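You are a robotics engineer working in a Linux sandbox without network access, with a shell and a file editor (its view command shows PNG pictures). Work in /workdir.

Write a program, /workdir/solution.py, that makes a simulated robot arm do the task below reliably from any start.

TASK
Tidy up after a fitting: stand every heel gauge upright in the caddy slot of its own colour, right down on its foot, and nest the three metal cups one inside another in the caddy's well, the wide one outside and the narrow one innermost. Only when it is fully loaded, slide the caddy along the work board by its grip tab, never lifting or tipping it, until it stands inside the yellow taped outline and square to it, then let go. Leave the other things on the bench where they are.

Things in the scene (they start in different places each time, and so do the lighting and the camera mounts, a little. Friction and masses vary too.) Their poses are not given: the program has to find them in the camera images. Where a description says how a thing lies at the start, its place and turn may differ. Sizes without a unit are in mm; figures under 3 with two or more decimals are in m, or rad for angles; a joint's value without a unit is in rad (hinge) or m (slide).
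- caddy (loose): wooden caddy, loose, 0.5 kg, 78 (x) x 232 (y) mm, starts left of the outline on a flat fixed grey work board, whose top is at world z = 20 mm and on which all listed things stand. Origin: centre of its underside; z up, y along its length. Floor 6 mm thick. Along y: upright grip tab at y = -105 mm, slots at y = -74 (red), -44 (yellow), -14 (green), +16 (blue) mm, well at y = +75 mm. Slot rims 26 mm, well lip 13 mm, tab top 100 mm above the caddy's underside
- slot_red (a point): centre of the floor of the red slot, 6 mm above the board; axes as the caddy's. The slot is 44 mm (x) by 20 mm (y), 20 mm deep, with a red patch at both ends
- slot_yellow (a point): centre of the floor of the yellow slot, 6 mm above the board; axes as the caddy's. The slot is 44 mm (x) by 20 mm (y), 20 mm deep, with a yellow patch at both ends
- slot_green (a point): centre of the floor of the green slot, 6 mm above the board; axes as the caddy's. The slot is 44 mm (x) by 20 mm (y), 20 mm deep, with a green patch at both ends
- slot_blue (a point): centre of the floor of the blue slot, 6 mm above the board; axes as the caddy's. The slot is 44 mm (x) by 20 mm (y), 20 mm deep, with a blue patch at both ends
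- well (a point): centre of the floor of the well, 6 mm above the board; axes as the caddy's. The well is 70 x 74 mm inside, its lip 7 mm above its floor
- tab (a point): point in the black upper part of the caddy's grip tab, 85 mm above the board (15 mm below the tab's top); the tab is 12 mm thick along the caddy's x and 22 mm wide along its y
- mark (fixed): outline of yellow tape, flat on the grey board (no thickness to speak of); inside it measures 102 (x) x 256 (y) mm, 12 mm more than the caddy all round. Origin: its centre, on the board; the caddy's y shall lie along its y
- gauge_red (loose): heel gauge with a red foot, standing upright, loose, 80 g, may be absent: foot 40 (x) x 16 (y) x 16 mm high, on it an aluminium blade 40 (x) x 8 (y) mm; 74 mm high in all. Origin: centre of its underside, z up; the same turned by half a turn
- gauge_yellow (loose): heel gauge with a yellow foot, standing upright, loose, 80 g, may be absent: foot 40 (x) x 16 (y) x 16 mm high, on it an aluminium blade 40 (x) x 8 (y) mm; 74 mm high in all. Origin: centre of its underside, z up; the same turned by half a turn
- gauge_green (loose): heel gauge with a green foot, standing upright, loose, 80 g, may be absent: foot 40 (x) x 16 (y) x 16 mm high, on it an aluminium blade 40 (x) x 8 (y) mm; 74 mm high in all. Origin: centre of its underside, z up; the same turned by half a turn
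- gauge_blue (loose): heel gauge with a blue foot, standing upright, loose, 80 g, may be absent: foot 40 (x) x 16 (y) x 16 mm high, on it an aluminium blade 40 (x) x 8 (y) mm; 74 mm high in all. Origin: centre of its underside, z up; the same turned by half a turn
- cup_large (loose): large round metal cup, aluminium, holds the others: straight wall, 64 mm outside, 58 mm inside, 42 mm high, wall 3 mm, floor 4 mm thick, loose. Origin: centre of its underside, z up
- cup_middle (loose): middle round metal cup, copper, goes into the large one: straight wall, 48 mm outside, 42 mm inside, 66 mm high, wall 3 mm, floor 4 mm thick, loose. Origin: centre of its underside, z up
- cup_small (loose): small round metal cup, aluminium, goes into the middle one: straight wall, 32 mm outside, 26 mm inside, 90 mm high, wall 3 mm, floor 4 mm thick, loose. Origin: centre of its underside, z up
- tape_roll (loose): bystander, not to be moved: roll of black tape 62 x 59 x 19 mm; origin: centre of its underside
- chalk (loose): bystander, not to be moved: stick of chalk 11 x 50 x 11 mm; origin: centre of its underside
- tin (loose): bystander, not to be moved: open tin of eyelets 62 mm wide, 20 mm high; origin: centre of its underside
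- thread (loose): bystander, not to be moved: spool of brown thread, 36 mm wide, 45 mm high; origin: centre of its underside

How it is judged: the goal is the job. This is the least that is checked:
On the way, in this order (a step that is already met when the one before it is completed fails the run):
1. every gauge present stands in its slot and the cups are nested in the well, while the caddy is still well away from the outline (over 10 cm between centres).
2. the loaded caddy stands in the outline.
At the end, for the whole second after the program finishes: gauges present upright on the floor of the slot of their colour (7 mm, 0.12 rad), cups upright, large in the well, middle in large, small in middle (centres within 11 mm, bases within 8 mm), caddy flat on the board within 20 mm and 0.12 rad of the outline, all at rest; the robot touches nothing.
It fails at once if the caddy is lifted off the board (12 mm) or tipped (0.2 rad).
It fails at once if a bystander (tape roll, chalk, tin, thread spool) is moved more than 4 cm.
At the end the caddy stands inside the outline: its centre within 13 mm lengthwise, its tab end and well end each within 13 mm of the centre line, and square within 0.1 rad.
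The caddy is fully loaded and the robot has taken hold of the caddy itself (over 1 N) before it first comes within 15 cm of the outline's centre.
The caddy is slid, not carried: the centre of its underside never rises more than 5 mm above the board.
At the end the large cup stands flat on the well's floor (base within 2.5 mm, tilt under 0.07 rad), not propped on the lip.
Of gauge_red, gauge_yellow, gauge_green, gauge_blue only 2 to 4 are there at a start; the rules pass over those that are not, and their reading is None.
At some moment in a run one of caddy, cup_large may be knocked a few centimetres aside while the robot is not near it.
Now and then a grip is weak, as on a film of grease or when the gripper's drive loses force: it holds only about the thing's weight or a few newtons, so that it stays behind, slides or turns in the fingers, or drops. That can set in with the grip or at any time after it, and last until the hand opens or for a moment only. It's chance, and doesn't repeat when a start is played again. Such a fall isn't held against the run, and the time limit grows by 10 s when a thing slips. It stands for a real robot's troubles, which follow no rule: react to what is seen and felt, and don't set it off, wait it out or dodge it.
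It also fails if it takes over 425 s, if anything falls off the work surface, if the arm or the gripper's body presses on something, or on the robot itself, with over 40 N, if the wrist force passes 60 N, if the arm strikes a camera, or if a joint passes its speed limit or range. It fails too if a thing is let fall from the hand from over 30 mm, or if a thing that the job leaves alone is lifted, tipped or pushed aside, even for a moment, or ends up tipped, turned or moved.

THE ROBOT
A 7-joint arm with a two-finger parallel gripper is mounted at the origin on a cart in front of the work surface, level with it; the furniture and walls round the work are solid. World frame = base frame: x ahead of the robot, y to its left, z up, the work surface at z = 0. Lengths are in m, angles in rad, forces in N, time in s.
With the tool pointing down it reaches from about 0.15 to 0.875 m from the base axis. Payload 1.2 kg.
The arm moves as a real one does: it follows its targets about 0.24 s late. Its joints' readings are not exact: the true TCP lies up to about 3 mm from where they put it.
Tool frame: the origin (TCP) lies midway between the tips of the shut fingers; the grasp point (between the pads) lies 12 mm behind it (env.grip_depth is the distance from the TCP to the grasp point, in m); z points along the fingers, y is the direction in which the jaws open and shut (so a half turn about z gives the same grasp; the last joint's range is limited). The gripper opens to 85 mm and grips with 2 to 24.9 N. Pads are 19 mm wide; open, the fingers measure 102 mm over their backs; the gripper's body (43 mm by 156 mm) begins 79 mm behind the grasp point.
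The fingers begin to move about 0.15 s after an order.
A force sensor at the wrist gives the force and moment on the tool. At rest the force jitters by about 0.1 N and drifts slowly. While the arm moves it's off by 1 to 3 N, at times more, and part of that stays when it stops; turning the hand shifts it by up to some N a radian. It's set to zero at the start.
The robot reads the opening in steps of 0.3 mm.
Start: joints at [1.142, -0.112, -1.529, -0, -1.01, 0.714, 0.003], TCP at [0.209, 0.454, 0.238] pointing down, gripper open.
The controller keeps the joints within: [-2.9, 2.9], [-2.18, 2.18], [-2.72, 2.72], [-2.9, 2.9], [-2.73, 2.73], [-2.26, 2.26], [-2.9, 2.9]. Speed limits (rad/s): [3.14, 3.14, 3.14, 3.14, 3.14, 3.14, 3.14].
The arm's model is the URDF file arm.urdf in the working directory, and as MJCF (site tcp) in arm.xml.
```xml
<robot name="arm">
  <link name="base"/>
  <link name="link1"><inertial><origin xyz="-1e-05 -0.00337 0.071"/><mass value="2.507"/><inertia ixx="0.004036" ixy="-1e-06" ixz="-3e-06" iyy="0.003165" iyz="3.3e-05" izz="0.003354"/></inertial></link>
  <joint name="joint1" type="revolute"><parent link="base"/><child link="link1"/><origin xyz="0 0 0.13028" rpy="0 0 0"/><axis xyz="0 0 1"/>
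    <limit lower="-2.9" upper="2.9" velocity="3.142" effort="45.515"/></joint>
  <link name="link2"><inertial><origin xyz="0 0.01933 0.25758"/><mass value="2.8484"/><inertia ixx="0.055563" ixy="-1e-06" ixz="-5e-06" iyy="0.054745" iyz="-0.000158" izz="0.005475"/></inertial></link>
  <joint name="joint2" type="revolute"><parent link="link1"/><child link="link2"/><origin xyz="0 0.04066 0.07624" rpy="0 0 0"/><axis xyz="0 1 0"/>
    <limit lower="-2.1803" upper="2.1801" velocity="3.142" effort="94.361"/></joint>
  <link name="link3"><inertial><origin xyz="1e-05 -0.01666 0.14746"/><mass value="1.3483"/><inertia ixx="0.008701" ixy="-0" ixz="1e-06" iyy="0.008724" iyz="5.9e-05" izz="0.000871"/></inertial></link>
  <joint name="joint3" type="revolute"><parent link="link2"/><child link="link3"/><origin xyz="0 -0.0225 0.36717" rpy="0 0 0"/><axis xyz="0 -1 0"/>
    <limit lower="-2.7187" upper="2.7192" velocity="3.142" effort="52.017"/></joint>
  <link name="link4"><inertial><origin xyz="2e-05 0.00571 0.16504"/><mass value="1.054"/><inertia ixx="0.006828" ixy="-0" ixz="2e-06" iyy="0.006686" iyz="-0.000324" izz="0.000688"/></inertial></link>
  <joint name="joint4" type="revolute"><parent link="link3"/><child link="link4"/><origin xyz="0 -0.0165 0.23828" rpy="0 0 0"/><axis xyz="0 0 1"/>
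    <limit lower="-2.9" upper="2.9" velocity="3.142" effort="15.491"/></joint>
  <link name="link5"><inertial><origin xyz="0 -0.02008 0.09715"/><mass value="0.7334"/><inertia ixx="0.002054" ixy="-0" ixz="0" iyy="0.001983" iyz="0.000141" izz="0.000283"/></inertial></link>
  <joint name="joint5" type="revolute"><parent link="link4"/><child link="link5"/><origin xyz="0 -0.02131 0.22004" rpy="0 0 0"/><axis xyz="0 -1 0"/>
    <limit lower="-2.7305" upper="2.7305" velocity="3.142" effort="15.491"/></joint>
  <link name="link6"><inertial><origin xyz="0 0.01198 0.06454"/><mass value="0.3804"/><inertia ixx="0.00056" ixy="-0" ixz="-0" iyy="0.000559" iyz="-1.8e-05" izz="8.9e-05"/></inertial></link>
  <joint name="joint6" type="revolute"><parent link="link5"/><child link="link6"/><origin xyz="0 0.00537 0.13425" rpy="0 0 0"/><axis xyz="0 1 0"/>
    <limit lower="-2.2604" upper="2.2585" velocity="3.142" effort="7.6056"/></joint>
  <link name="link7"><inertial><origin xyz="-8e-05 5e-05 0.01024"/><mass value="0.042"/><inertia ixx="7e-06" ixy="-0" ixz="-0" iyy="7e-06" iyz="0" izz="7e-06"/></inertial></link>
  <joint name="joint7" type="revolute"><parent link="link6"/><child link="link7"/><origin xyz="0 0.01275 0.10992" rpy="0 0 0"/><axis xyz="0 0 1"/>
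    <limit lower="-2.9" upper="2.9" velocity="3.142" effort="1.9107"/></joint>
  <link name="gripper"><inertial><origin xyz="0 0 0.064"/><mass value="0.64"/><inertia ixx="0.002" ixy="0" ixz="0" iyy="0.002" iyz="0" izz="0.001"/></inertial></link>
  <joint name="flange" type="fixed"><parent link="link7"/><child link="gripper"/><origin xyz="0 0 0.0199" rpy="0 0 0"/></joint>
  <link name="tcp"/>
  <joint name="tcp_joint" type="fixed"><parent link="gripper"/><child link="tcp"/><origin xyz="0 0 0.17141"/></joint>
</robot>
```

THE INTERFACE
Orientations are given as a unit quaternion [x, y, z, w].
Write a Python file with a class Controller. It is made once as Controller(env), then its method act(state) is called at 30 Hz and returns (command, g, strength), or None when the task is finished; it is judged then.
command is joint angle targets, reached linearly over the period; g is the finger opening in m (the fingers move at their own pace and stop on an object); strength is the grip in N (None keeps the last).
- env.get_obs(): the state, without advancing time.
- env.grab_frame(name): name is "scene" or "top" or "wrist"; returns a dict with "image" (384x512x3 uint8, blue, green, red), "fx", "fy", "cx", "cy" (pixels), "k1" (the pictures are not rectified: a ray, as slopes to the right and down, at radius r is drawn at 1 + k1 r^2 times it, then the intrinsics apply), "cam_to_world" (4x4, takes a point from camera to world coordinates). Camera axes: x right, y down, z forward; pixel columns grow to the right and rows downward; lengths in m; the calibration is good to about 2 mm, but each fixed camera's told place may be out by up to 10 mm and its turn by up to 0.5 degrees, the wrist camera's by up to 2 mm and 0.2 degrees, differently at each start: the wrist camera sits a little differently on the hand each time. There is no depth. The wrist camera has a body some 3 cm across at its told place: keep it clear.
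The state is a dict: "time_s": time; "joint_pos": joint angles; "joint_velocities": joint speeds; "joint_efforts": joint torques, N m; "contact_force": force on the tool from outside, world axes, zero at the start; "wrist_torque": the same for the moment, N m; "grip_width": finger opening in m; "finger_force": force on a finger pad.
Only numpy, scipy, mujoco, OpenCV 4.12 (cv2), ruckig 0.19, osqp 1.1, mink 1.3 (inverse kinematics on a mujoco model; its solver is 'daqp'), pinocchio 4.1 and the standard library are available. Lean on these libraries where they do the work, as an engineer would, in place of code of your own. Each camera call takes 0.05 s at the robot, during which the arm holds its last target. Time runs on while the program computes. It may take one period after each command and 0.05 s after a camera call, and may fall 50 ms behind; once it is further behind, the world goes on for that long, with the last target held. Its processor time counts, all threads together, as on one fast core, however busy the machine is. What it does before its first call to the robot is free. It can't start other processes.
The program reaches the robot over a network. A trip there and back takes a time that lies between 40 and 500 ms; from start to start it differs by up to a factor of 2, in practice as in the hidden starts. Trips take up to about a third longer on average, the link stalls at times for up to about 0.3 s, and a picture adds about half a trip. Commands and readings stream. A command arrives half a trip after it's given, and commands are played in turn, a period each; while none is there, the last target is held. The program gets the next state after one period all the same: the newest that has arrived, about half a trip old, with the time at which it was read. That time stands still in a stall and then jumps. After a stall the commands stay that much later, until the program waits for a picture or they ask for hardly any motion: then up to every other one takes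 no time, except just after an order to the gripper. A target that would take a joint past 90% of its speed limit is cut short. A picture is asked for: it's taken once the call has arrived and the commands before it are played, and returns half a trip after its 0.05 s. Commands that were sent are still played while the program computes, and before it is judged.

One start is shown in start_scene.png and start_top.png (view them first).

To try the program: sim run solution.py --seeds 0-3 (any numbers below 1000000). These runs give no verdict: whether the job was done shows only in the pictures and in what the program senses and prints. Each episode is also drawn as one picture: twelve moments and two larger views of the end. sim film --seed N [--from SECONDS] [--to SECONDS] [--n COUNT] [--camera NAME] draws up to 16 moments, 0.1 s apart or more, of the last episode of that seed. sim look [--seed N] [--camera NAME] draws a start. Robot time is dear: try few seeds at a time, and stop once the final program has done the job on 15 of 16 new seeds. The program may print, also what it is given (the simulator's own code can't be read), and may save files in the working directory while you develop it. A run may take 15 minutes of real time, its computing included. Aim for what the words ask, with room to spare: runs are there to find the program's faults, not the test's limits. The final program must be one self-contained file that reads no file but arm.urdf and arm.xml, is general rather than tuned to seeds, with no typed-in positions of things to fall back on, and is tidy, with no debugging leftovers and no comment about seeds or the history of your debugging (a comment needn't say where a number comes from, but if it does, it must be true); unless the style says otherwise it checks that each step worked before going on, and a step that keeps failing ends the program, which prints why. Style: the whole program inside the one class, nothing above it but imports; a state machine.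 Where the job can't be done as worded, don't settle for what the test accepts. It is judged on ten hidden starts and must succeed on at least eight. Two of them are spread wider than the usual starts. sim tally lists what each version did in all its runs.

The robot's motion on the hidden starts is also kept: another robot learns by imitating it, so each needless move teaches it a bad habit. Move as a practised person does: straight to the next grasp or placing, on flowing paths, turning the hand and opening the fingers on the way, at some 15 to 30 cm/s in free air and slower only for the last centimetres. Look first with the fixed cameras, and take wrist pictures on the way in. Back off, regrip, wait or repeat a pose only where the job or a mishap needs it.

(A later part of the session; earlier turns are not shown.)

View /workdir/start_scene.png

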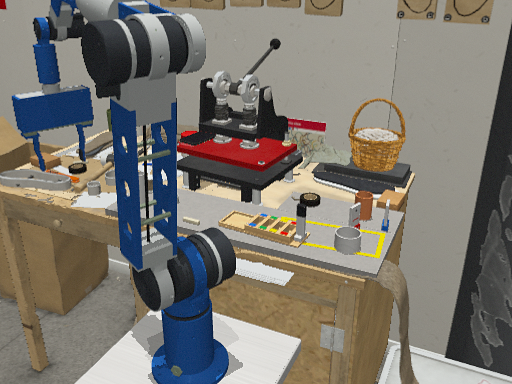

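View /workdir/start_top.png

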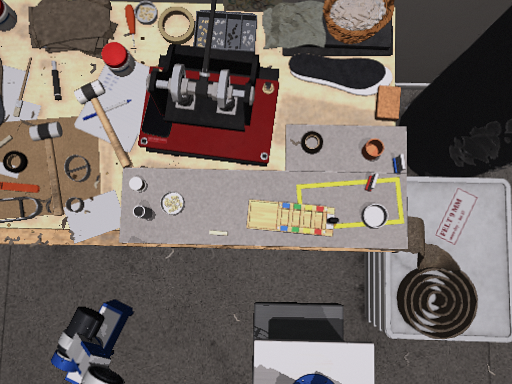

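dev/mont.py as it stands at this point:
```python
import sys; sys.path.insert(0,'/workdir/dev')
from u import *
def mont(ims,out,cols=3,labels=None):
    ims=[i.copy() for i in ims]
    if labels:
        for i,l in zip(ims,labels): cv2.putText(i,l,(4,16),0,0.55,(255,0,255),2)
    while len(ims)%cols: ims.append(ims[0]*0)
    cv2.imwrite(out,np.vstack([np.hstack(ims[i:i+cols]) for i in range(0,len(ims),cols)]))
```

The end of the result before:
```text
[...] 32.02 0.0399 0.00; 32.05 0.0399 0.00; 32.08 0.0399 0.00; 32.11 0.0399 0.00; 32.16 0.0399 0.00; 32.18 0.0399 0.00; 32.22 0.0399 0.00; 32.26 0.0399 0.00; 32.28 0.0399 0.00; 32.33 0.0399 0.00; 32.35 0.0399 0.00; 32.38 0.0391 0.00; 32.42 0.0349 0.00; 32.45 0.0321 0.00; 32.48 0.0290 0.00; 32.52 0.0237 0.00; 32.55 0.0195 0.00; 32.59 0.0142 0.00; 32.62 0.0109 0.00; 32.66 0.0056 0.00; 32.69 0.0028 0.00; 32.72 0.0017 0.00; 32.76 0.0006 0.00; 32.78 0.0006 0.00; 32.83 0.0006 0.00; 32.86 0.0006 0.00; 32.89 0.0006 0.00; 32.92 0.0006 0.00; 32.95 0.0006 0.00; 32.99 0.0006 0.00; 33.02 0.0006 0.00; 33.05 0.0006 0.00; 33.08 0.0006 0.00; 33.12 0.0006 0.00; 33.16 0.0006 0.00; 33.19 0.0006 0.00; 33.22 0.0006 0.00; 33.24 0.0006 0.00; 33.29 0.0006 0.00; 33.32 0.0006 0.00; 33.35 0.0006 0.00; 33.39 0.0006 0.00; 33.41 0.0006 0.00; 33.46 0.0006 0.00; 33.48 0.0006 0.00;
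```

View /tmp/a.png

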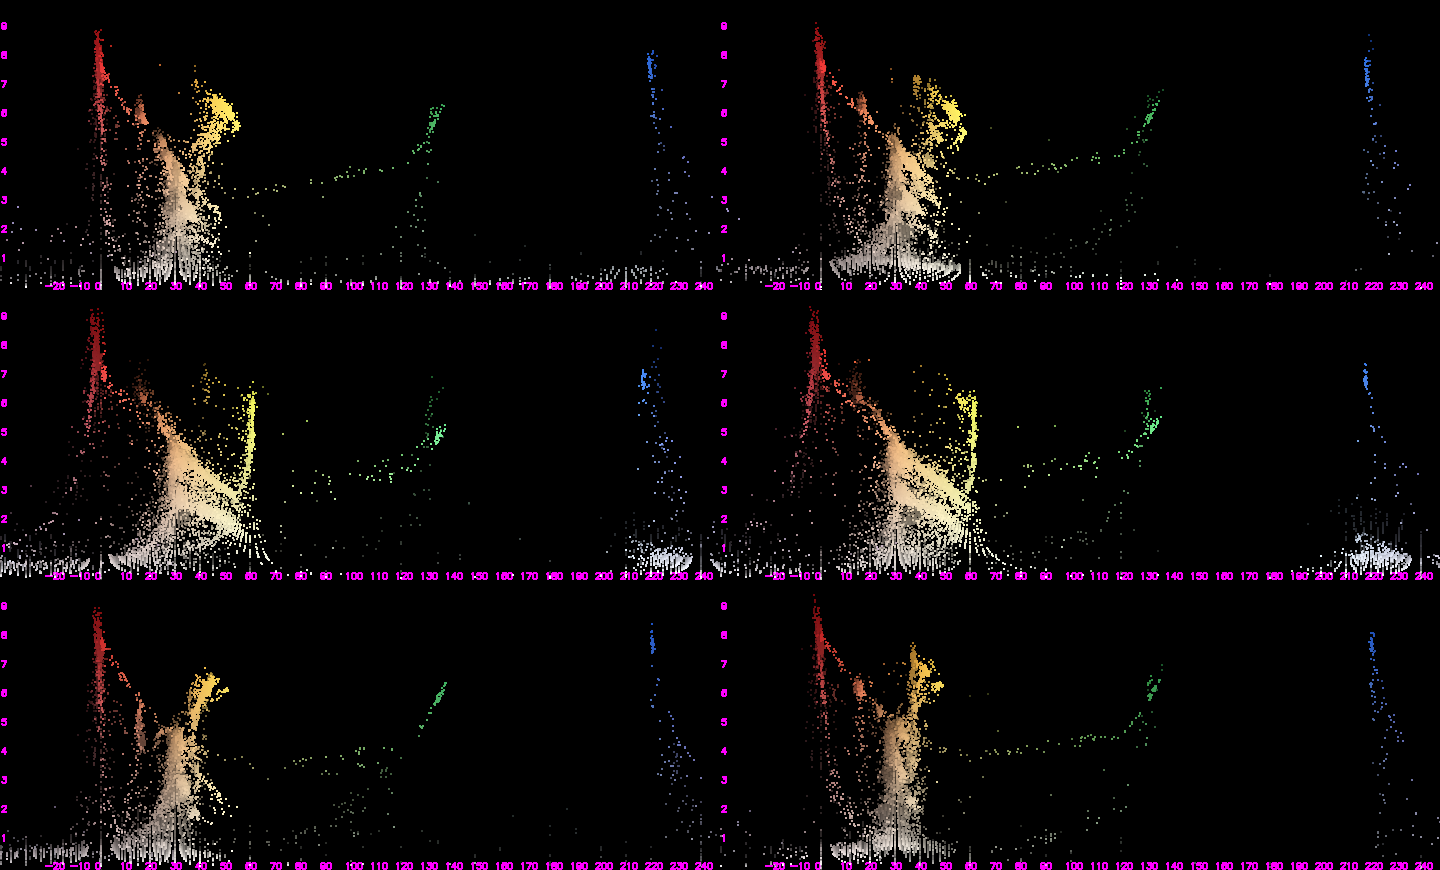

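```bash
cd /workdir; cat > dev/part_head.py <<'E'
import itertools
from types import SimpleNamespace

import cv2
import mink
import mujoco
import numpy as np
import ruckig
from scipy.optimize import least_squares
from scipy.spatial.transform import Rotation


class Controller:
    """Loads the caddy with the cups and heel gauges, then slides it into the outline.

    A state machine: each state is a generator that yields once per control period and returns
    the name of the next state. Things are found by matching models of their edges and colours
    to the pictures. A MuJoCo copy of the scene tells what is hidden and where the hand has room.
    Poses are 4x4 matrices in the world frame, in metres.
    """

    PERIOD = 1 / 30
    BOARD_Z = 0.020
    # The fixed furniture: the work board as x and y ranges, the press behind it as blocks
    # (x, y of the corner nearest the outline; length, width, height), all turned alike.
    BOARD = (((0.397, 0.603), (-0.240, 0.535)), ((0.603, 0.733), (-0.240, 0.090)))
    PRESS = ((0.602, 0.132, 0.28, 0.335, 0.143), (0.672, 0.172, 0.20, 0.225, 0.210),
             (0.700, 0.155, 0.17, 0.260, 0.370))
    PRESS_YAW = -0.125

    SLOT_Y = {"red": -0.074, "yellow": -0.044, "green": -0.014, "blue": 0.016}
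    WELL_Y, TAB_Y, TAB_Z, FLOOR = 0.075, -0.105, 0.085, 0.006
    # Outer radius and height, in nesting order.
    CUPS = {"cup_large": (0.032, 0.042), "cup_middle": (0.024, 0.066), "cup_small": (0.016, 0.090)}
    CUP_FLOOR = 0.004
    GAUGES = ("gauge_1", "gauge_2", "gauge_3", "gauge_4")
    BYSTANDERS = ("tape_roll", "tin", "thread", "chalk")

    # Hue (centre and half width, degrees) and saturation range of each coloured surface.
    HUES = {"red": (-2, 9, 0.50, 1.1), "yellow": (50, 16, 0.50, 1.1), "green": (132, 22, 0.33, 1.1),
            "blue": (220, 14, 0.42, 1.1), "copper": (19, 9, 0.40, 0.80), "wood": (39, 17, 0.25, 0.56),
            "cream": (44, 20, 0.12, 0.45)}
    PAINTS = (*HUES, "foot", "metal", "shiny", "black")
    EDGE_BINS = 12

E
cat > dev/part_model.py <<'E'
    # ------------------------------------------------------------------ models of the scene

    def _shapes(self):
        """Each thing's parts, in mm: boxes (centre, size) and tubes (radii, bottom, top), with
        the paint of their sides and of their top."""
        def box(centre, size, side=None, top=None):
            return SimpleNamespace(centre=np.array(centre) / 1e3, half=np.array(size) / 2e3,
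                                   outer=None, side=side, top=top or side)

        def tube(outer, inner, low, high, side=None, top=None):
            part = box((0, 0, (low + high) / 2), (2 * outer, 2 * outer, high - low), side, top)
            part.outer, part.inner = outer / 1e3, inner / 1e3
            return part

        caddy = [box((0, 0, 3), (78, 232, 6), "wood"), box((0, 114, 9.5), (78, 4, 7)),
                 box((0, -105, 39), (12, 20, 66)), box((0, -105, 86), (12, 22, 28), "black")]
        caddy += [box((0, y, 16), (44, 10, 20)) for y in (-89, -59, -29, 1, 31)]
        mark = []
        for s in (-1, 1):
            caddy += [box((30.5 * s, -29, 16), (17, 130, 20)), box((37 * s, 74, 9.5), (4, 76, 7))]
            caddy += [box((30.5 * s, y * 1e3, 26.3), (13, 19, 0), c) for c, y in self.SLOT_Y.items()]
            mark += [box((57 * s, 0, 0), (12, 280, 0), "yellow"), box((0, 134 * s, 0), (102, 12, 0), "yellow")]
        shapes = {
            "caddy": caddy, "mark": mark,
            "tape_roll": [tube(30, 17, 0, 19, "black")],
            "tin": [tube(31, 29.5, 0, 20, "metal"), tube(22, 0, 0, 8, None, "cream")],
            "thread": [tube(18, 0, 42, 45, None, "shiny"), tube(15, 0, 3, 42), tube(18, 0, 0, 3)],
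            "chalk": [box((0, 0, 5.5), (11, 50, 11), "cream")],
            "hand": [box((0, 0, -131), (43, 156, 80))],
            "camera": [box((0, 0, 0), (34, 34, 34))]}
        for name, (radius, height) in self.CUPS.items():
            side, rim = ("copper", "copper") if name == "cup_middle" else ("metal", "shiny")
            r = radius * 1e3
            shapes[name] = [tube(r, r - 3, 0, height * 1e3, side, rim), tube(r - 3, 0, 0.5, 4, side)]
        for name in self.GAUGES:
            shapes[name] = [box((0, 0, 8), (40, 16, 16), "foot"),
                            box((0, 0, 45), (40, 8, 58), "metal", "shiny")]
        for name, s in (("left", 1), ("right", -1)):
            shapes[name] = [box((0, 4.25 * s, -18), (19, 8.5, 36)), box((0, 7 * s, -56), (21, 12, 42)),
                            box((0, 19 * s, -84), (21, 38, 14))]
        turn = Rotation.from_euler("z", -self.PRESS_YAW)
        shapes["press"] = [box(1e3 * (turn.apply((x, y, 0)) + np.array(size) / 2), 1e3 * np.array(size))
                           for x, y, *size in self.PRESS]
        return shapes

    def _build_twin(self):
        """The MuJoCo copy of the scene. Geom group 0 is solid and opaque; a tube is a ring of
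        staves for sight lines (group 1) and a full cylinder for clearance (group 2)."""
        spec = mujoco.MjSpec()
        kinds = mujoco.mjtGeom
        for name, parts in self.shapes.items():
            body = spec.worldbody.add_body(name=name, mocap=True)
            for part in parts:
                if part.outer is None:
                    if part.half[2] > 0:
                        body.add_geom(type=kinds.mjGEOM_BOX, pos=part.centre, size=part.half)
                    continue
                body.add_geom(type=kinds.mjGEOM_CYLINDER, pos=part.centre, group=2 if part.inner else 0,
                              size=(part.outer, part.half[2], 0))
                for a in np.arange(20) * np.pi / 10 if part.inner else ():
                    middle = (part.outer + part.inner) / 2
                    body.add_geom(type=kinds.mjGEOM_BOX, group=1, quat=(np.cos(a / 2), 0, 0, np.sin(a / 2)),
                                  pos=part.centre + middle * np.array((np.cos(a), np.sin(a), 0)),
                                  size=((part.outer - part.inner) / 2.4, middle * 0.16, part.half[2]))
        self.twin = spec.compile()
        self.twin_data = mujoco.MjData(self.twin)

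    def _arrange_twin(self, poses):
        """Puts the given bodies in place and all others out of the way."""
        self.twin_data.mocap_pos[:] = (0, 0, -5)
        for name, pose in poses.items():
            index = self.twin.body(name).mocapid[0]
            self.twin_data.mocap_pos[index] = pose[:3, 3]
            mujoco.mju_mat2Quat(self.twin_data.mocap_quat[index], pose[:3, :3].ravel())
        mujoco.mj_kinematics(self.twin, self.twin_data)

    def _hand_bodies(self, hand, opening):
        return {"hand": hand, "camera": hand @ self.mount,
                "left": hand @ self._pose((0, opening / 2, 0)),
                "right": hand @ self._pose((0, -opening / 2, 0))}

    def _sample_shape(self, parts, step):
        """Points on a shape's edges with their directions, and points on its painted faces."""
        edges, spots, axes = [], [], np.eye(3)

        def along(half, spacing):
            count = max(int(round(2 * half / spacing)), 1)
            return ((np.arange(count) + 0.5) * 2 / count - 1) * half

        def ring(radius, z, spacing):
            angles = along(np.pi, spacing / radius)
            return [(np.array((radius * np.cos(a), radius * np.sin(a), z)),
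                     np.array((-np.sin(a), np.cos(a), 0))) for a in angles]

        for part in parts:
            c, h = part.centre, part.half
            if part.outer is None:
                for i, j, k in ((0, 1, 2), (1, 2, 0), (2, 0, 1)):
                    for a, b in {(s * h[j], t * h[k]) for s in (-1, 1) for t in (-1, 1)} if h[i] else ():
                        spacing = step if part.top else 2.5 * step
                        edges += [(c + u * axes[i] + a * axes[j] + b * axes[k], axes[i])
                                  for u in along(h[i], spacing)]
                    for w in {-h[i], h[i]} if h[j] and h[k] else ():
                        spacing = max(2 * step, np.sqrt(h[j] * h[k]) / 2.5)
                        spots += [(c + w * axes[i] + a * axes[j] + b * axes[k],
                                   part.top if i == 2 and w >= 0 else part.side)
                                  for a in along(h[j], spacing) for b in along(h[k], spacing)]
                continue
            low, high = c[2] - h[2], c[2] + h[2]
            if part.inner or part.top != "cream":
                edges += ring(part.outer, high, step) + ring(part.outer, low, step)
            if part.inner:
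                edges += ring(part.inner, high, step)
            middle, half = (part.outer + part.inner) / 2, (part.outer - part.inner) / 2
            for r in middle + along(half, 2 * step):
                spots += [(p, part.top) for p, _ in ring(r, high, 2 * step)]
                spots += [(p, part.side) for p, _ in ring(r, low, 2 * step)]
            for r, z in itertools.product({part.outer, part.inner} - {0}, c[2] + along(h[2], 4 * step)):
                spots += [(p, part.side) for p, _ in ring(r, z, 3 * step)]
        spots = [(p, self.EDGE_BINS + self.PAINTS.index(paint)) for p, paint in spots if paint]
        return SimpleNamespace(points=np.array([p for p, _ in edges]), directions=np.array([d for _, d in edges]),
                               spots=np.array([p for p, _ in spots]), layers=np.array([n for _, n in spots]))

    # ------------------------------------------------------------------ geometry

    @staticmethod
    def _pose(position=(0, 0, 0), rotvec=(0, 0, 0)):
        pose = np.eye(4)
        pose[:3, :3] = cv2.Rodrigues(np.array(rotvec, float))[0]
        pose[:3, 3] = position
        return pose

    @staticmethod
    def _apply(pose, points):
        return points @ pose[:3, :3].T + pose[:3, 3]

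    @staticmethod
    def _yaw(pose):
        return np.arctan2(pose[1, 0], pose[0, 0])

    @staticmethod
    def _grid(reach, step):
        """Offsets along x, y and z that fill a box of the given half sizes."""
        lines = [np.arange(-round(r / step), round(r / step) + 1) * step for r in reach]
        return np.stack(np.meshgrid(*lines), -1).reshape(-1, 3)

    # ------------------------------------------------------------------ perception

    def _prepare(self, frame):
        """Turns a picture into layers: one per edge direction, then one per paint."""
        view = SimpleNamespace(**frame)
        view.eye, view.from_world = view.cam_to_world[:3, 3], np.linalg.inv(view.cam_to_world)
        view.blockers, view.cache = {}, {}
        image = view.image.astype(np.float32)
        smooth = cv2.GaussianBlur(image, (3, 3), 0.6)
        gx, gy = (cv2.Sobel(smooth, cv2.CV_32F, *order, scale=1 / 8) for order in ((1, 0), (0, 1)))
        xx, xy, yy = (cv2.transform(a * b, np.ones((1, 3))) for a, b in ((gx, gx), (gx, gy), (gy, gy)))
        view.tensor = cv2.merge((xx, xy, yy))
        energy = xx + yy + 1e-3
        strength = energy / (energy + 12) * np.sqrt(energy / cv2.dilate(energy, np.ones((3, 3))))
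        cos2, sin2 = (xx - yy) / energy, 2 * xy / energy
        layers = []
        for angle in np.arange(self.EDGE_BINS) * 2 * np.pi / self.EDGE_BINS:
            agreement = cv2.addWeighted(cos2, np.cos(angle), sin2, np.sin(angle), 0)
            layers.append(strength * np.maximum(2 * agreement - 1, 0))

        def above(values, limit, width):
            return np.clip((values - limit) / width + 0.5, 0, 1)

        hue, saturation, value = cv2.split(cv2.cvtColor(image, cv2.COLOR_BGR2HSV))
        hue[hue > 300] -= 360
        paint = {name: above(-np.abs(hue - centre), -width, 4) * above(value, 30, 10)
                 * above(-np.abs(saturation - (low + high) / 2), (low - high) / 2, 0.1)
                 for name, (centre, width, low, high) in self.HUES.items()}
        paint["foot"] = np.maximum.reduce([paint[colour] for colour in self.SLOT_Y])
        paint["black"] = above(-value, -60, 30)
        paint["metal"] = above(-saturation, -0.2, 0.1) * above(value, 45, 20)
        surroundings = cv2.medianBlur(value[::4, ::4].astype(np.uint8), 11)
        surroundings = cv2.resize(surroundings, value.shape[::-1]).astype(np.float32) + 1
        paint["shiny"] = paint["metal"] * above(value / surroundings, 1.08, 0.16)
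        view.layers = np.stack(layers + [paint[name] for name in self.PAINTS])
        return view

    def _block(self, view, bodies):
        """Notes bodies that stand before the scene and blanks them out of the layers."""
        view.blockers = bodies
        hidden = np.zeros(view.image.shape[:2], np.uint8)
        corners = self._grid((1, 1, 1), 1)
        for name in ("left", "right"):
            for part in self.shapes[name]:
                points = self._apply(bodies[name], part.centre + corners * (part.half + 0.001))
                cv2.fillConvexPoly(hidden, cv2.convexHull(self._project(view, points).astype(np.int32)), 1)
        view.layers[:, hidden > 0] = 0.25

    @staticmethod
    def _to_pixels(view, x, y, z):
        x, y = x / z, y / z
        scale = 1 + np.float32(view.k1) * np.minimum(x * x + y * y, 2)
        return (x * scale * np.float32(view.fx) + np.float32(view.cx),
                y * scale * np.float32(view.fy) + np.float32(view.cy))

    def _project(self, view, points):
        return np.stack(self._to_pixels(view, *self._apply(view.from_world, points).T), -1)

    def _features(self, view, name, pose, others, eye=None):
        """The edge points and paint spots of a thing that the camera sees, in the world frame,
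        with the edges' normals in the picture. `others` are the bodies that may hide them."""
        eye = view.eye if eye is None else eye
        model = self.models[name]
        points, directions = [model.points], [model.directions]
        wall = self.shapes[name][0]
        x, y, _ = self._apply(np.linalg.inv(pose), eye)
        if wall.outer and np.hypot(x, y) > wall.outer:
            for side in (-1, 1):
                angle = np.arctan2(y, x) + side * np.arccos(wall.outer / np.hypot(x, y))
                heights = np.arange(0.002 - wall.half[2], wall.half[2], 0.004)
                points.append(wall.centre + [(wall.outer * np.cos(angle), wall.outer * np.sin(angle), z)
                                             for z in heights])
                directions.append(np.tile((0, 0, 1), (len(heights), 1)))
        directions = np.vstack(directions) @ pose[:3, :3].T
        count = len(directions)
        points = self._apply(pose, np.vstack(points + [model.spots]))
        rays = points - eye
        ranges = np.linalg.norm(rays, axis=1)
        rays /= ranges[:, None]
        self._arrange_twin({**others, name: pose})
        hit, reached = np.empty(len(rays), np.int32), np.empty(len(rays))
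        mujoco.mj_multiRay(self.twin, self.twin_data, eye, rays.ravel(), np.array((1, 1, 0, 0, 0, 0), np.uint8),
                           True, -1, hit, reached, None, len(rays), 3.0)
        pixels = self._project(view, points)
        seen = ((hit < 0) | (reached > ranges - 0.0015)) & np.all((pixels > 3) & (pixels < (508, 380)), axis=1)
        edges = seen[:count] & (np.abs(np.sum(directions * rays[:count], axis=1)) < 0.985)
        tangents = self._project(view, points[:count] + 1e-3 * directions) - pixels[:count]
        angles = np.arctan2(-tangents[edges, 0], tangents[edges, 1])
        bins = np.round(angles / np.pi * self.EDGE_BINS).astype(int) % self.EDGE_BINS
        return SimpleNamespace(edges=points[:count][edges], normals=np.c_[np.cos(angles), np.sin(angles)], bins=bins,
                               spots=points[count:][seen[count:]], layers=model.layers[seen[count:]])

    def _scores(self, view, features, offsets, slack=0, most=400):
        """How well the picture bears the features out (0 to 1) when they are shifted by each
        offset, allowing `slack` pixels of misfit. Edges count half, the paints share the rest."""
        if slack not in view.cache:
            kernel = np.ones((2 * slack + 1,) * 2)
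            view.cache[slack] = np.stack([cv2.dilate(a, kernel) for a in view.layers]) if slack else view.layers
        groups = [(features.edges, features.bins, 0.5, most)]
        paints = np.unique(features.layers)
        groups += [(features.spots[features.layers == n], features.layers[features.layers == n],
                    0.5 / len(paints), most // (2 * len(paints)) + 1) for n in paints]
        picks = [np.linspace(0, len(p) - 1, min(len(p), limit)).astype(int) for p, _, _, limit in groups]
        points = np.vstack([g[0][i] for g, i in zip(groups, picks)])
        layers = np.concatenate([g[1][i] for g, i in zip(groups, picks)])
        weights = np.concatenate([np.full(len(i), g[2] / max(len(i), 1), np.float32) for g, i in zip(groups, picks)])
        points = self._apply(view.from_world, points).astype(np.float32).T
        shifts = (offsets @ view.from_world[:3, :3].T).astype(np.float32).T
        u, v = self._to_pixels(view, *(shift[:, None] + point for shift, point in zip(shifts, points)))
        height, width = view.image.shape[:2]
        index = (np.clip(v + 0.5, 0, height - 1).astype(np.int32) * width
                 + np.clip(u + 0.5, 0, width - 1).astype(np.int32) + (layers * height * width).astype(np.int32))
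        return view.cache[slack].ravel().take(index) @ weights

    def _others(self, view, name):
        return {n: p for n, p in {**self.poses, **view.blockers}.items() if n != name}

    def _best(self, view, name, poses, offsets, slack, others, most=400):
        """The best of the poses, shifted by the best of the offsets, and its score."""
        results = []
        for pose in poses:
            scores = self._scores(view, self._features(view, name, pose, others), offsets, slack, most)
            results.append((self._pose(offsets[scores.argmax()]) @ pose, scores.max()))
        return max(results, key=lambda result: result[1])

    def _turned(self, pose, reach, step):
        """The pose turned about the vertical in steps, up to `reach` either way."""
        back = self._pose(-pose[:3, 3]) @ pose
        return [self._pose(pose[:3, 3], (0, 0, a)) @ back for a in self._grid((reach, 0, 0), step)[:, 0]]

    def _search(self, view, name, guess, reach, turn):
        """Coarse-to-fine search over the board within `reach` and `turn` of a guess."""
        pixel = np.linalg.norm(guess[:3, 3] - view.eye) / view.fx
        radius = np.linalg.norm(self.models[name].points[:, :2], axis=1).max()
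        if name in self.CUPS and guess[2, 2] > 0.9:
            turn = 0
        slack = int(np.clip(reach / pixel / 14, 1, 3))
        pose, others = guess, self._others(view, name)
        for slack, step, most in ((slack, 1.7 * slack * pixel, 80), (0, 0.8 * pixel, 240)):
            angle = 1.5 * step / radius
            pose, score = self._best(view, name, self._turned(pose, turn, angle),
                                     self._grid((reach, reach, 0), step), slack, others, most)
            reach, turn = 1.6 * step, min(turn, angle)
        return pose, score

    def _fit(self, view, name, pose, spread, frame=None):
        """Sub-pixel fit of a thing's edges. `spread` says how far the pose may be out along and
        about the axes of `frame` (by default the world's axes at the thing's origin)."""
        frame = self._pose(pose[:3, 3]) if frame is None else frame
        relative, spread, shift = np.linalg.inv(frame) @ pose, np.array(spread), np.zeros(6)
        others = self._others(view, name)

        def moved(x):
            return frame @ self._pose(*(x * spread).reshape(2, 3)) @ relative

        for reach in (4.0, 2.5, 1.5):
            pose = moved(shift)
            features = self._features(view, name, pose, others)
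            if len(features.edges) < 8:
                break
            steps = np.arange(-reach - 0.5, reach + 1, 0.5)
            normals, pixels = features.normals, self._project(view, features.edges)
            lines = (pixels[:, None] + steps[:, None] * normals[:, None]).astype(np.float32)
            xx, xy, yy = cv2.remap(view.tensor, lines, None, cv2.INTER_CUBIC).transpose(2, 0, 1)
            nx, ny = normals.T[:, :, None]
            across = np.maximum(xx * nx * nx + 2 * xy * nx * ny + yy * ny * ny, 1e-3)
            before, middle, after = across[:, :-2], across[:, 1:-1], across[:, 2:]
            merit = ((middle >= before) & (middle > after) & (middle > 0.75 * (xx + yy)[:, 1:-1])) \
                * middle / (middle + 12) * np.exp(-0.5 * (steps[1:-1] / reach) ** 2)
            rows = np.flatnonzero(merit.max(axis=1) > 0.3)
            peak = merit[rows].argmax(axis=1)
            a, b, c = (np.sqrt(values[rows, peak]) for values in (before, middle, after))
            normals = normals[rows]
            found = np.sum(pixels[rows] * normals, axis=1) + steps[peak + 1] + 0.25 * (a - c) / (a - 2 * b + c - 1e-6)
            local = self._apply(np.linalg.inv(pose), features.edges[rows])

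            def misfit(x):
                pixels = self._project(view, self._apply(moved(x), local))
                return np.r_[(np.sum(pixels * normals, axis=1) - found) / 0.6, x]

            shift = least_squares(misfit, shift, loss="soft_l1" if reach > 3 else "cauchy", max_nfev=8).x
        return moved(shift)

    def _support(self, view, name, pose):
        """How well a picture bears out a pose, and how many edge points it can see."""
        features = self._features(view, name, pose, self._others(view, name))
        return self._scores(view, features, np.zeros((1, 3)), 1)[0], len(features.edges)

    def _board_points(self, step, margin):
        return np.vstack([self._grid((np.ptp(xs) / 2 + margin, np.ptp(ys) / 2 + margin, 0), step)
                          + (np.mean(xs), np.mean(ys), 0) for xs, ys in self.BOARD])

    def _candidates(self, view, name, stances, count, step=0.004):
        """The best few places on the board for a thing in one of the stances (poses at x = y = 0),
        each refined, as (pose, score)."""
        centre = np.array((np.mean(self.BOARD[0][0]), np.mean(self.BOARD[0][1]), 0))
        places = self._board_points(step, 0.005)
        scores = np.array([self._scores(view, self._features(view, name, self._pose(centre) @ stance, {},
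                                                             centre + (0, 0, view.eye[2])),
                                        places - centre, 1, 40) for stance in stances])
        which, scores = scores.argmax(axis=0), scores.max(axis=0)
        found = []
        for _ in range(count):
            i = scores.argmax()
            scores[np.linalg.norm(places - places[i], axis=1) < 0.025] = 0
            found.append(self._search(view, name, self._pose(places[i]) @ stances[which[i]], 2.5 * step,
                                      np.pi / len(stances) * (len(stances) > 1)))
        return sorted(found, key=lambda result: -result[1])
E
cat > dev/mk_test.py <<'E'
src=open('/workdir/dev/part_head.py').read()+'''
    def __init__(self, env):
        cv2.setNumThreads(1)
        self.shapes = self._shapes()
        self._build_twin()
        self.models = {name: self._sample_shape(self.shapes[name], 0.005 if name in ("caddy","mark") else 0.004)
                       for name in ("caddy", "mark", *self.CUPS, *self.GAUGES, *self.BYSTANDERS)}
        self.poses = {}

'''+open('/workdir/dev/part_model.py').read()
exec(src)
E
cat > dev/t_survey.py <<'E'
import os; os.environ['OPENBLAS_NUM_THREADS']='1'
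import sys,time; sys.path.insert(0,'dev')
from mont import *
from mk_test import Controller
C=Controller(None)
print({n:(len(m.points),len(m.spots)) for n,m in C.models.items()})
ims=[]
for s in (0,1,2,5,6,8,10,11,14,18,19,20,23):
    o=pickle.load(open(f'data/s_{s}.pkl','rb')); t=time.process_time()
    v=C._prepare(o['top']); C.poses={}; print('seed',s,'prep %.3f'%(time.process_time()-t))
    base=C._pose((0,0,0.02)); im=cv2.resize(v.image,None,fx=3,fy=3,interpolation=cv2.INTER_CUBIC)
    for name,st,n,step in [('caddy',C._turned(base,0.6,0.1),2,0.007),('mark',C._turned(base,0.4,0.07),2,0.007),('cup_large',[base],3,.004),('tin',[base],3,.004),('cup_middle',[base],2,.004),('cup_small',[base],4,.004),('thread',[base],3,.004),('tape_roll',[base],2,.004),('chalk',C._turned(base,1.45,0.26),3,.005),('gauge_1',C._turned(base,1.45,0.26),8,.004)]:
        t=time.process_time(); c=C._candidates(v,name,st,n,step)
        print('  %-10s %.2fs'%(name,time.process_time()-t),' '.join('%.2f(%d,%d)'%(sc,p[0,3]*1000,p[1,3]*1000) for p,sc in c))
        for k,(p,sc) in enumerate(c[:1] if name!='gauge_1' else c[:5]):
            f=C._features(v,name,p,{})
            for u in C._project(v,f.edges): cv2.circle(im,tuple((u*3+1.5).astype(int)),0,(255,0,255),-1)
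            cv2.putText(im,name[-5:]+'%.2f'%sc,tuple((C._project(v,p[:3,3][None])[0]*3+(-20,40)).astype(int)),0,0.45,(0,0,255))
    ims.append(im[330:780,300:1280])
mont(ims[:6],'/tmp/a.png',2); mont(ims[6:],'/tmp/b.png',2)
E
python dev/t_survey.py
```

```text
{'caddy': (784, 154), 'mark': (320, 68), 'cup_large': (238, 251), 'cup_middle': (175, 193), 'cup_small': (110, 141), 'gauge_1': (176, 120), 'gauge_2': (176, 120), 'gauge_3': (176, 120), 'gauge_4': (176, 120), 'tape_roll': (121, 99), 'tin': (144, 105), 'thread': (160, 15), 'chalk': (72, 26)}
seed 0 prep 0.032
  caddy      0.07s 0.70(553,112) 0.69(553,114)
  mark       0.04s 0.69(523,-83) 0.68(523,-80)
  cup_large  0.02s 0.73(506,301) 0.50(484,469) 0.43(656,14)
  tin        0.01s 0.71(484,471) 0.70(661,12) 0.60(506,299)
  cup_middle 0.01s 0.75(681,-109) 0.31(550,71)
  cup_small  0.02s 0.73(682,-203) 0.68(564,481) 0.42(472,459) 0.42(469,451)
  thread     0.01s 0.76(568,491) 0.51(688,-213) 0.43(472,468)
  tape_roll  0.01s 0.69(660,12) 0.50(756,-254)
  chalk      0.04s 0.77(425,298) 0.64(714,91) 0.64(542,89)
  gauge_1    0.09s 0.62(484,-44) 0.59(600,-60) 0.57(453,-100) 0.57(569,-153) 0.53(428,297) 0.48(565,-225) 0.46(592,-239) 0.45(598,-204)
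seed 1 prep 0.030
  caddy      0.07s 0.67(483,163) 0.31(425,154)
  mark       0.04s 0.66(481,-85) 0.54(481,-71)
  cup_large  0.02s 0.67(671,-173) 0.48(454,479) 0.39(661,45)
  tin        0.01s 0.67(452,481) 0.64(665,45) 0.56(662,-159)
  cup_middle 0.01s 0.70(655,-60) 0.54(754,-172)
  cup_small  0.02s 0.68(544,473) 0.66(436,-186) 0.48(462,453) 0.43(436,463)
  thread     0.01s 0.81(548,483) 0.61(658,-165) 0.45(441,469)
  tape_roll  0.01s 0.68(665,43) 0.56(754,-240)
  chalk      0.04s 0.81(415,317) 0.81(602,178) 0.70(740,-160)
  gauge_1    0.09s 0.62(493,377) 0.61(434,-66) 0.60(540,-178) 0.56(556,-77) 0.51(582,-247) 0.43(403,-68) 0.43(496,-219) 0.39(460,485)
seed 2 prep 0.017
  caddy      0.08s 0.76(544,147) 0.34(602,145)
  mark       0.04s 0.69(514,-85) 0.55(516,-67)
  cup_large  0.02s 0.69(456,-128) 0.44(485,453) 0.43(688,33)
  tin        0.01s 0.71(488,458) 0.66(693,33) 0.45(456,-148)
  cup_middle 0.01s 0.76(562,333) 0.28(690,39)
  cup_small  0.02s 0.65(572,409) 0.65(658,-147) 0.39(472,434) 0.38(500,438)
  thread     0.01s 0.75(576,416) 0.64(462,-129) 0.51(665,-156)
  tape_roll  0.01s 0.65(693,33) 0.27(568,337)
  chalk      0.04s 0.71(440,276) 0.71(542,97) 0.66(573,229)
  gauge_1    0.08s 0.62(489,-214) 0.58(671,-71) 0.51(394,-216) 0.51(532,-226) 0.49(395,-196) 0.46(440,271) 0.45(591,-242) 0.35(473,429)
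seed 5 prep 0.013
  caddy      0.07s 0.59(514,91) 0.59(514,91)
  mark       0.04s 0.67(472,-97) 0.57(472,-83)
  cup_large  0.01s 0.61(558,-92) 0.49(470,451) 0.42(684,31)
  tin        0.01s 0.67(468,451) 0.64(688,26) 0.56(560,-92)
  cup_middle 0.01s 0.65(449,-90) 0.17(503,21)
  cup_small  0.02s 0.65(545,465) 0.59(623,-189) 0.50(480,430) 0.48(459,443)
  thread     0.01s 0.74(552,475) 0.45(472,451) 0.43(465,444)
  tape_roll  0.01s 0.66(688,27) 0.31(452,-90)
  chalk      0.04s 0.67(505,30) 0.64(703,87) 0.60(392,68)
  gauge_1    0.08s 0.67(474,371) 0.56(449,-206) 0.55(531,-202) 0.54(441,279) 0.53(626,-37) 0.46(580,-256) 0.44(621,93) 0.43(412,-228)
seed 6 prep 0.012
  caddy      0.07s 0.67(528,79) 0.62(525,79)
  mark       0.04s 0.74(530,-94) 0.70(530,-99)
  cup_large  0.02s 0.64(478,381) 0.48(458,479) 0.47(678,29)
  tin        0.01s 0.73(458,481) 0.72(681,26) 0.55(477,386)
  cup_middle 0.01s 0.65(509,-100) 0.16(516,13)
  cup_small  0.02s 0.68(550,419) 0.55(580,-82) 0.50(446,465) 0.45(463,465)
  thread     0.01s 0.74(554,430) 0.46(446,477) 0.45(465,476)
  tape_roll  0.01s 0.63(681,27) 0.28(508,-104)
  chalk      0.04s 0.70(392,-44) 0.68(395,478) 0.64(395,-115)
  gauge_1    0.09s 0.59(614,-172) 0.59(528,-159) 0.58(436,-138) 0.53(651,-75) 0.53(440,269) 0.46(589,-249) 0.42(400,485) 0.40(397,112)
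seed 8 prep 0.012
  caddy      0.07s 0.57(516,135) 0.16(525,47)
  mark       0.05s 0.65(521,-104) 0.65(521,-102)
  cup_large  0.02s 0.65(461,-48) 0.49(548,437) 0.42(663,25)
  tin        0.02s 0.69(550,439) 0.68(669,25) 0.53(461,-50)
  cup_middle 0.01s 0.67(442,446) 0.14(508,63)
  cup_small  0.02s 0.69(497,351) 0.64(517,-116) 0.44(533,428) 0.41(549,425)
  thread     0.01s 0.72(501,359) 0.41(536,436) 0.40(522,-126)
  tape_roll  0.01s 0.63(667,25) 0.30(444,448)
  chalk      0.04s 0.69(740,-183) 0.63(395,476) 0.54(577,-82)
  gauge_1    0.09s 0.65(599,-189) 0.60(472,-188) 0.58(570,-38) 0.48(460,289) 0.44(579,-241) 0.41(397,451) 0.40(402,418) 0.35(561,427)
seed 10 prep 0.013
  caddy      0.07s 0.65(546,189) 0.34(607,187)
  mark       0.04s 0.66(500,-99) 0.38(495,-52)
  cup_large  0.02s 0.69(541,-76) 0.48(450,469) 0.43(670,20)
  tin        0.02s 0.70(674,17) 0.69(448,472) 0.57(544,-78)
  cup_middle 0.01s 0.74(538,385) 0.24(542,123)
  cup_small  0.02s 0.68(564,439) 0.64(433,-70) 0.49(433,451) 0.43(460,454)
  thread     0.01s 0.75(570,450) 0.45(435,461) 0.39(433,-76)
  tape_roll  0.01s 0.65(673,19) 0.51(748,-247)
  chalk      0.04s 0.72(740,-180) 0.72(430,299) 0.67(662,90)
  gauge_1    0.09s 0.65(690,-107) 0.63(565,-177) 0.60(485,9) 0.55(446,45) 0.48(430,292) 0.46(581,-237) 0.45(387,-198) 0.41(402,-16)
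seed 11 prep 0.023
  caddy      0.08s 0.75(523,142) 0.35(579,136)
  mark       0.05s 0.76(467,-83) 0.61(464,-95)
  cup_large  0.02s 0.67(463,323) 0.55(431,293) 0.47(446,477)
  tin        0.01s 0.74(446,481) 0.65(649,5) 0.53(432,464)
  cup_middle 0.01s 0.74(485,-109) 0.26(512,77)
  cup_small  0.02s 0.69(444,-50) 0.68(538,469) 0.41(414,466) 0.31(452,468)
  thread     0.01s 0.74(542,479) 0.52(550,-248) 0.37(448,-58)
  tape_roll  0.01s 0.68(649,7) 0.55(750,-259)
  chalk      0.04s 0.73(525,407) 0.71(728,-185) 0.63(511,83)
  gauge_1    0.10s 0.64(494,-190) 0.56(397,-38) 0.56(597,-138) 0.53(393,463) 0.52(396,299) 0.52(494,-228) 0.49(393,345) 0.43(517,395)
seed 14 prep 0.013
  caddy      0.07s 0.66(502,105) 0.28(441,96)
  mark       0.04s 0.59(509,-83) 0.58(509,-86)
  cup_large  0.02s 0.72(553,-132) 0.47(477,475) 0.43(684,37)
  tin        0.01s 0.71(477,477) 0.71(688,34) 0.59(558,-134)
  cup_middle 0.01s 0.72(449,-94) 0.15(498,35)
  cup_small  0.02s 0.69(557,445) 0.67(424,405) 0.43(484,449) 0.41(461,456)
  thread     0.01s 0.76(561,455) 0.41(424,415) 0.40(492,468)
  tape_roll  0.01s 0.68(690,35) 0.55(756,-248)
  chalk      0.04s 0.73(609,425) 0.72(610,176) 0.68(452,284)
  gauge_1    0.10s 0.55(541,-50) 0.55(643,-69) 0.51(449,273) 0.47(581,-258) 0.46(402,456) 0.45(402,424) 0.42(400,-75) 0.41(491,478)
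seed 18 prep 0.012
  caddy      0.07s 0.66(495,110) 0.35(554,107)
  mark       0.05s 0.72(530,-83) 0.69(530,-85)
  cup_large  0.02s 0.77(625,-38) 0.50(457,479) 0.40(688,33)
  tin        0.02s 0.72(460,483) 0.68(694,31) 0.53(627,-41)
  cup_middle 0.01s 0.74(686,-135) 0.69(687,-134)
  cup_small  0.02s 0.71(570,-134) 0.71(552,362) 0.43(469,465) 0.39(464,466)
  thread     0.01s 0.78(556,370) 0.49(576,-144) 0.37(460,485)
  tape_roll  0.01s 0.65(694,33) 0.56(752,-247)
  chalk      0.05s 0.80(397,-44) 0.73(452,322) 0.38(472,-54)
  gauge_1    0.10s 0.61(467,-52) 0.58(560,435) 0.56(567,-221) 0.53(404,462) 0.49(583,-237) 0.48(389,-200) 0.47(404,119) 0.38(473,486)
seed 19 prep 0.022
  caddy      0.08s 0.65(492,47) 0.63(488,44)
  mark       0.05s 0.74(497,-76) 0.72(497,-78)
  cup_large  0.02s 0.76(592,-134) 0.49(480,435) 0.43(686,50)
  tin        0.02s 0.70(482,437) 0.69(692,49) 0.48(391,423)
  cup_middle 0.02s 0.72(606,39) 0.22(480,7)
  cup_small  0.02s 0.76(517,371) 0.66(556,487) 0.66(387,-214) 0.42(490,420)
  thread     0.01s 0.79(560,499) 0.53(521,379) 0.39(476,417)
  tape_roll  0.01s 0.63(692,51) 0.27(610,39)
  chalk      0.05s 0.76(437,280) 0.74(405,-56) 0.46(672,-27)
  gauge_1    0.09s 0.61(674,-105) 0.52(674,-31) 0.51(512,-216) 0.48(433,277) 0.48(594,-247) 0.47(397,-201) 0.42(588,-160) 0.42(408,49)
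seed 20 prep 0.012
  caddy      0.07s 0.75(479,117) 0.33(418,117)
  mark       0.05s 0.76(493,-120) 0.60(490,-102)
  cup_large  0.02s 0.72(510,295) 0.54(444,459) 0.52(524,332)
  tin        0.01s 0.73(444,467) 0.58(679,-89) 0.57(514,301)
  cup_middle 0.01s 0.72(472,-70) 0.21(480,103)
  cup_small  0.02s 0.68(545,463) 0.65(679,-170) 0.55(518,307) 0.36(450,463)
  thread     0.01s 0.84(550,473) 0.55(515,313) 0.40(454,471)
  tape_roll  0.01s 0.70(679,-88) 0.24(452,479)
  chalk      0.04s 0.79(415,287) 0.76(611,159) 0.74(742,-197)
  gauge_1    0.09s 0.60(647,-228) 0.58(630,-13) 0.58(504,-136) 0.51(610,-176) 0.48(384,-230) 0.44(385,-216) 0.40(633,-152) 0.35(452,473)
seed 23 prep 0.012
  caddy      0.07s 0.71(495,170) 0.71(497,170)
  mark       0.04s 0.63(507,-90) 0.32(514,-4)
  cup_large  0.02s 0.72(573,-100) 0.43(636,-31) 0.41(462,469)
  tin        0.01s 0.69(639,-34) 0.68(463,473) 0.49(558,-150)
  cup_middle 0.01s 0.69(458,-34) 0.30(482,-14)
  cup_small  0.02s 0.69(549,-176) 0.69(548,405) 0.52(575,-89) 0.47(554,-94)
  thread     0.01s 0.75(552,413) 0.51(577,-90) 0.45(556,-188)
  tape_roll  0.01s 0.66(639,-32) 0.26(456,442)
  chalk      0.04s 0.80(425,281) 0.78(612,152) 0.69(740,-185)
  gauge_1    0.09s 0.63(634,-177) 0.62(606,27) 0.56(463,-116) 0.56(408,-94) 0.51(525,-233) 0.50(510,-232) 0.47(382,-159) 0.43(404,100)
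```

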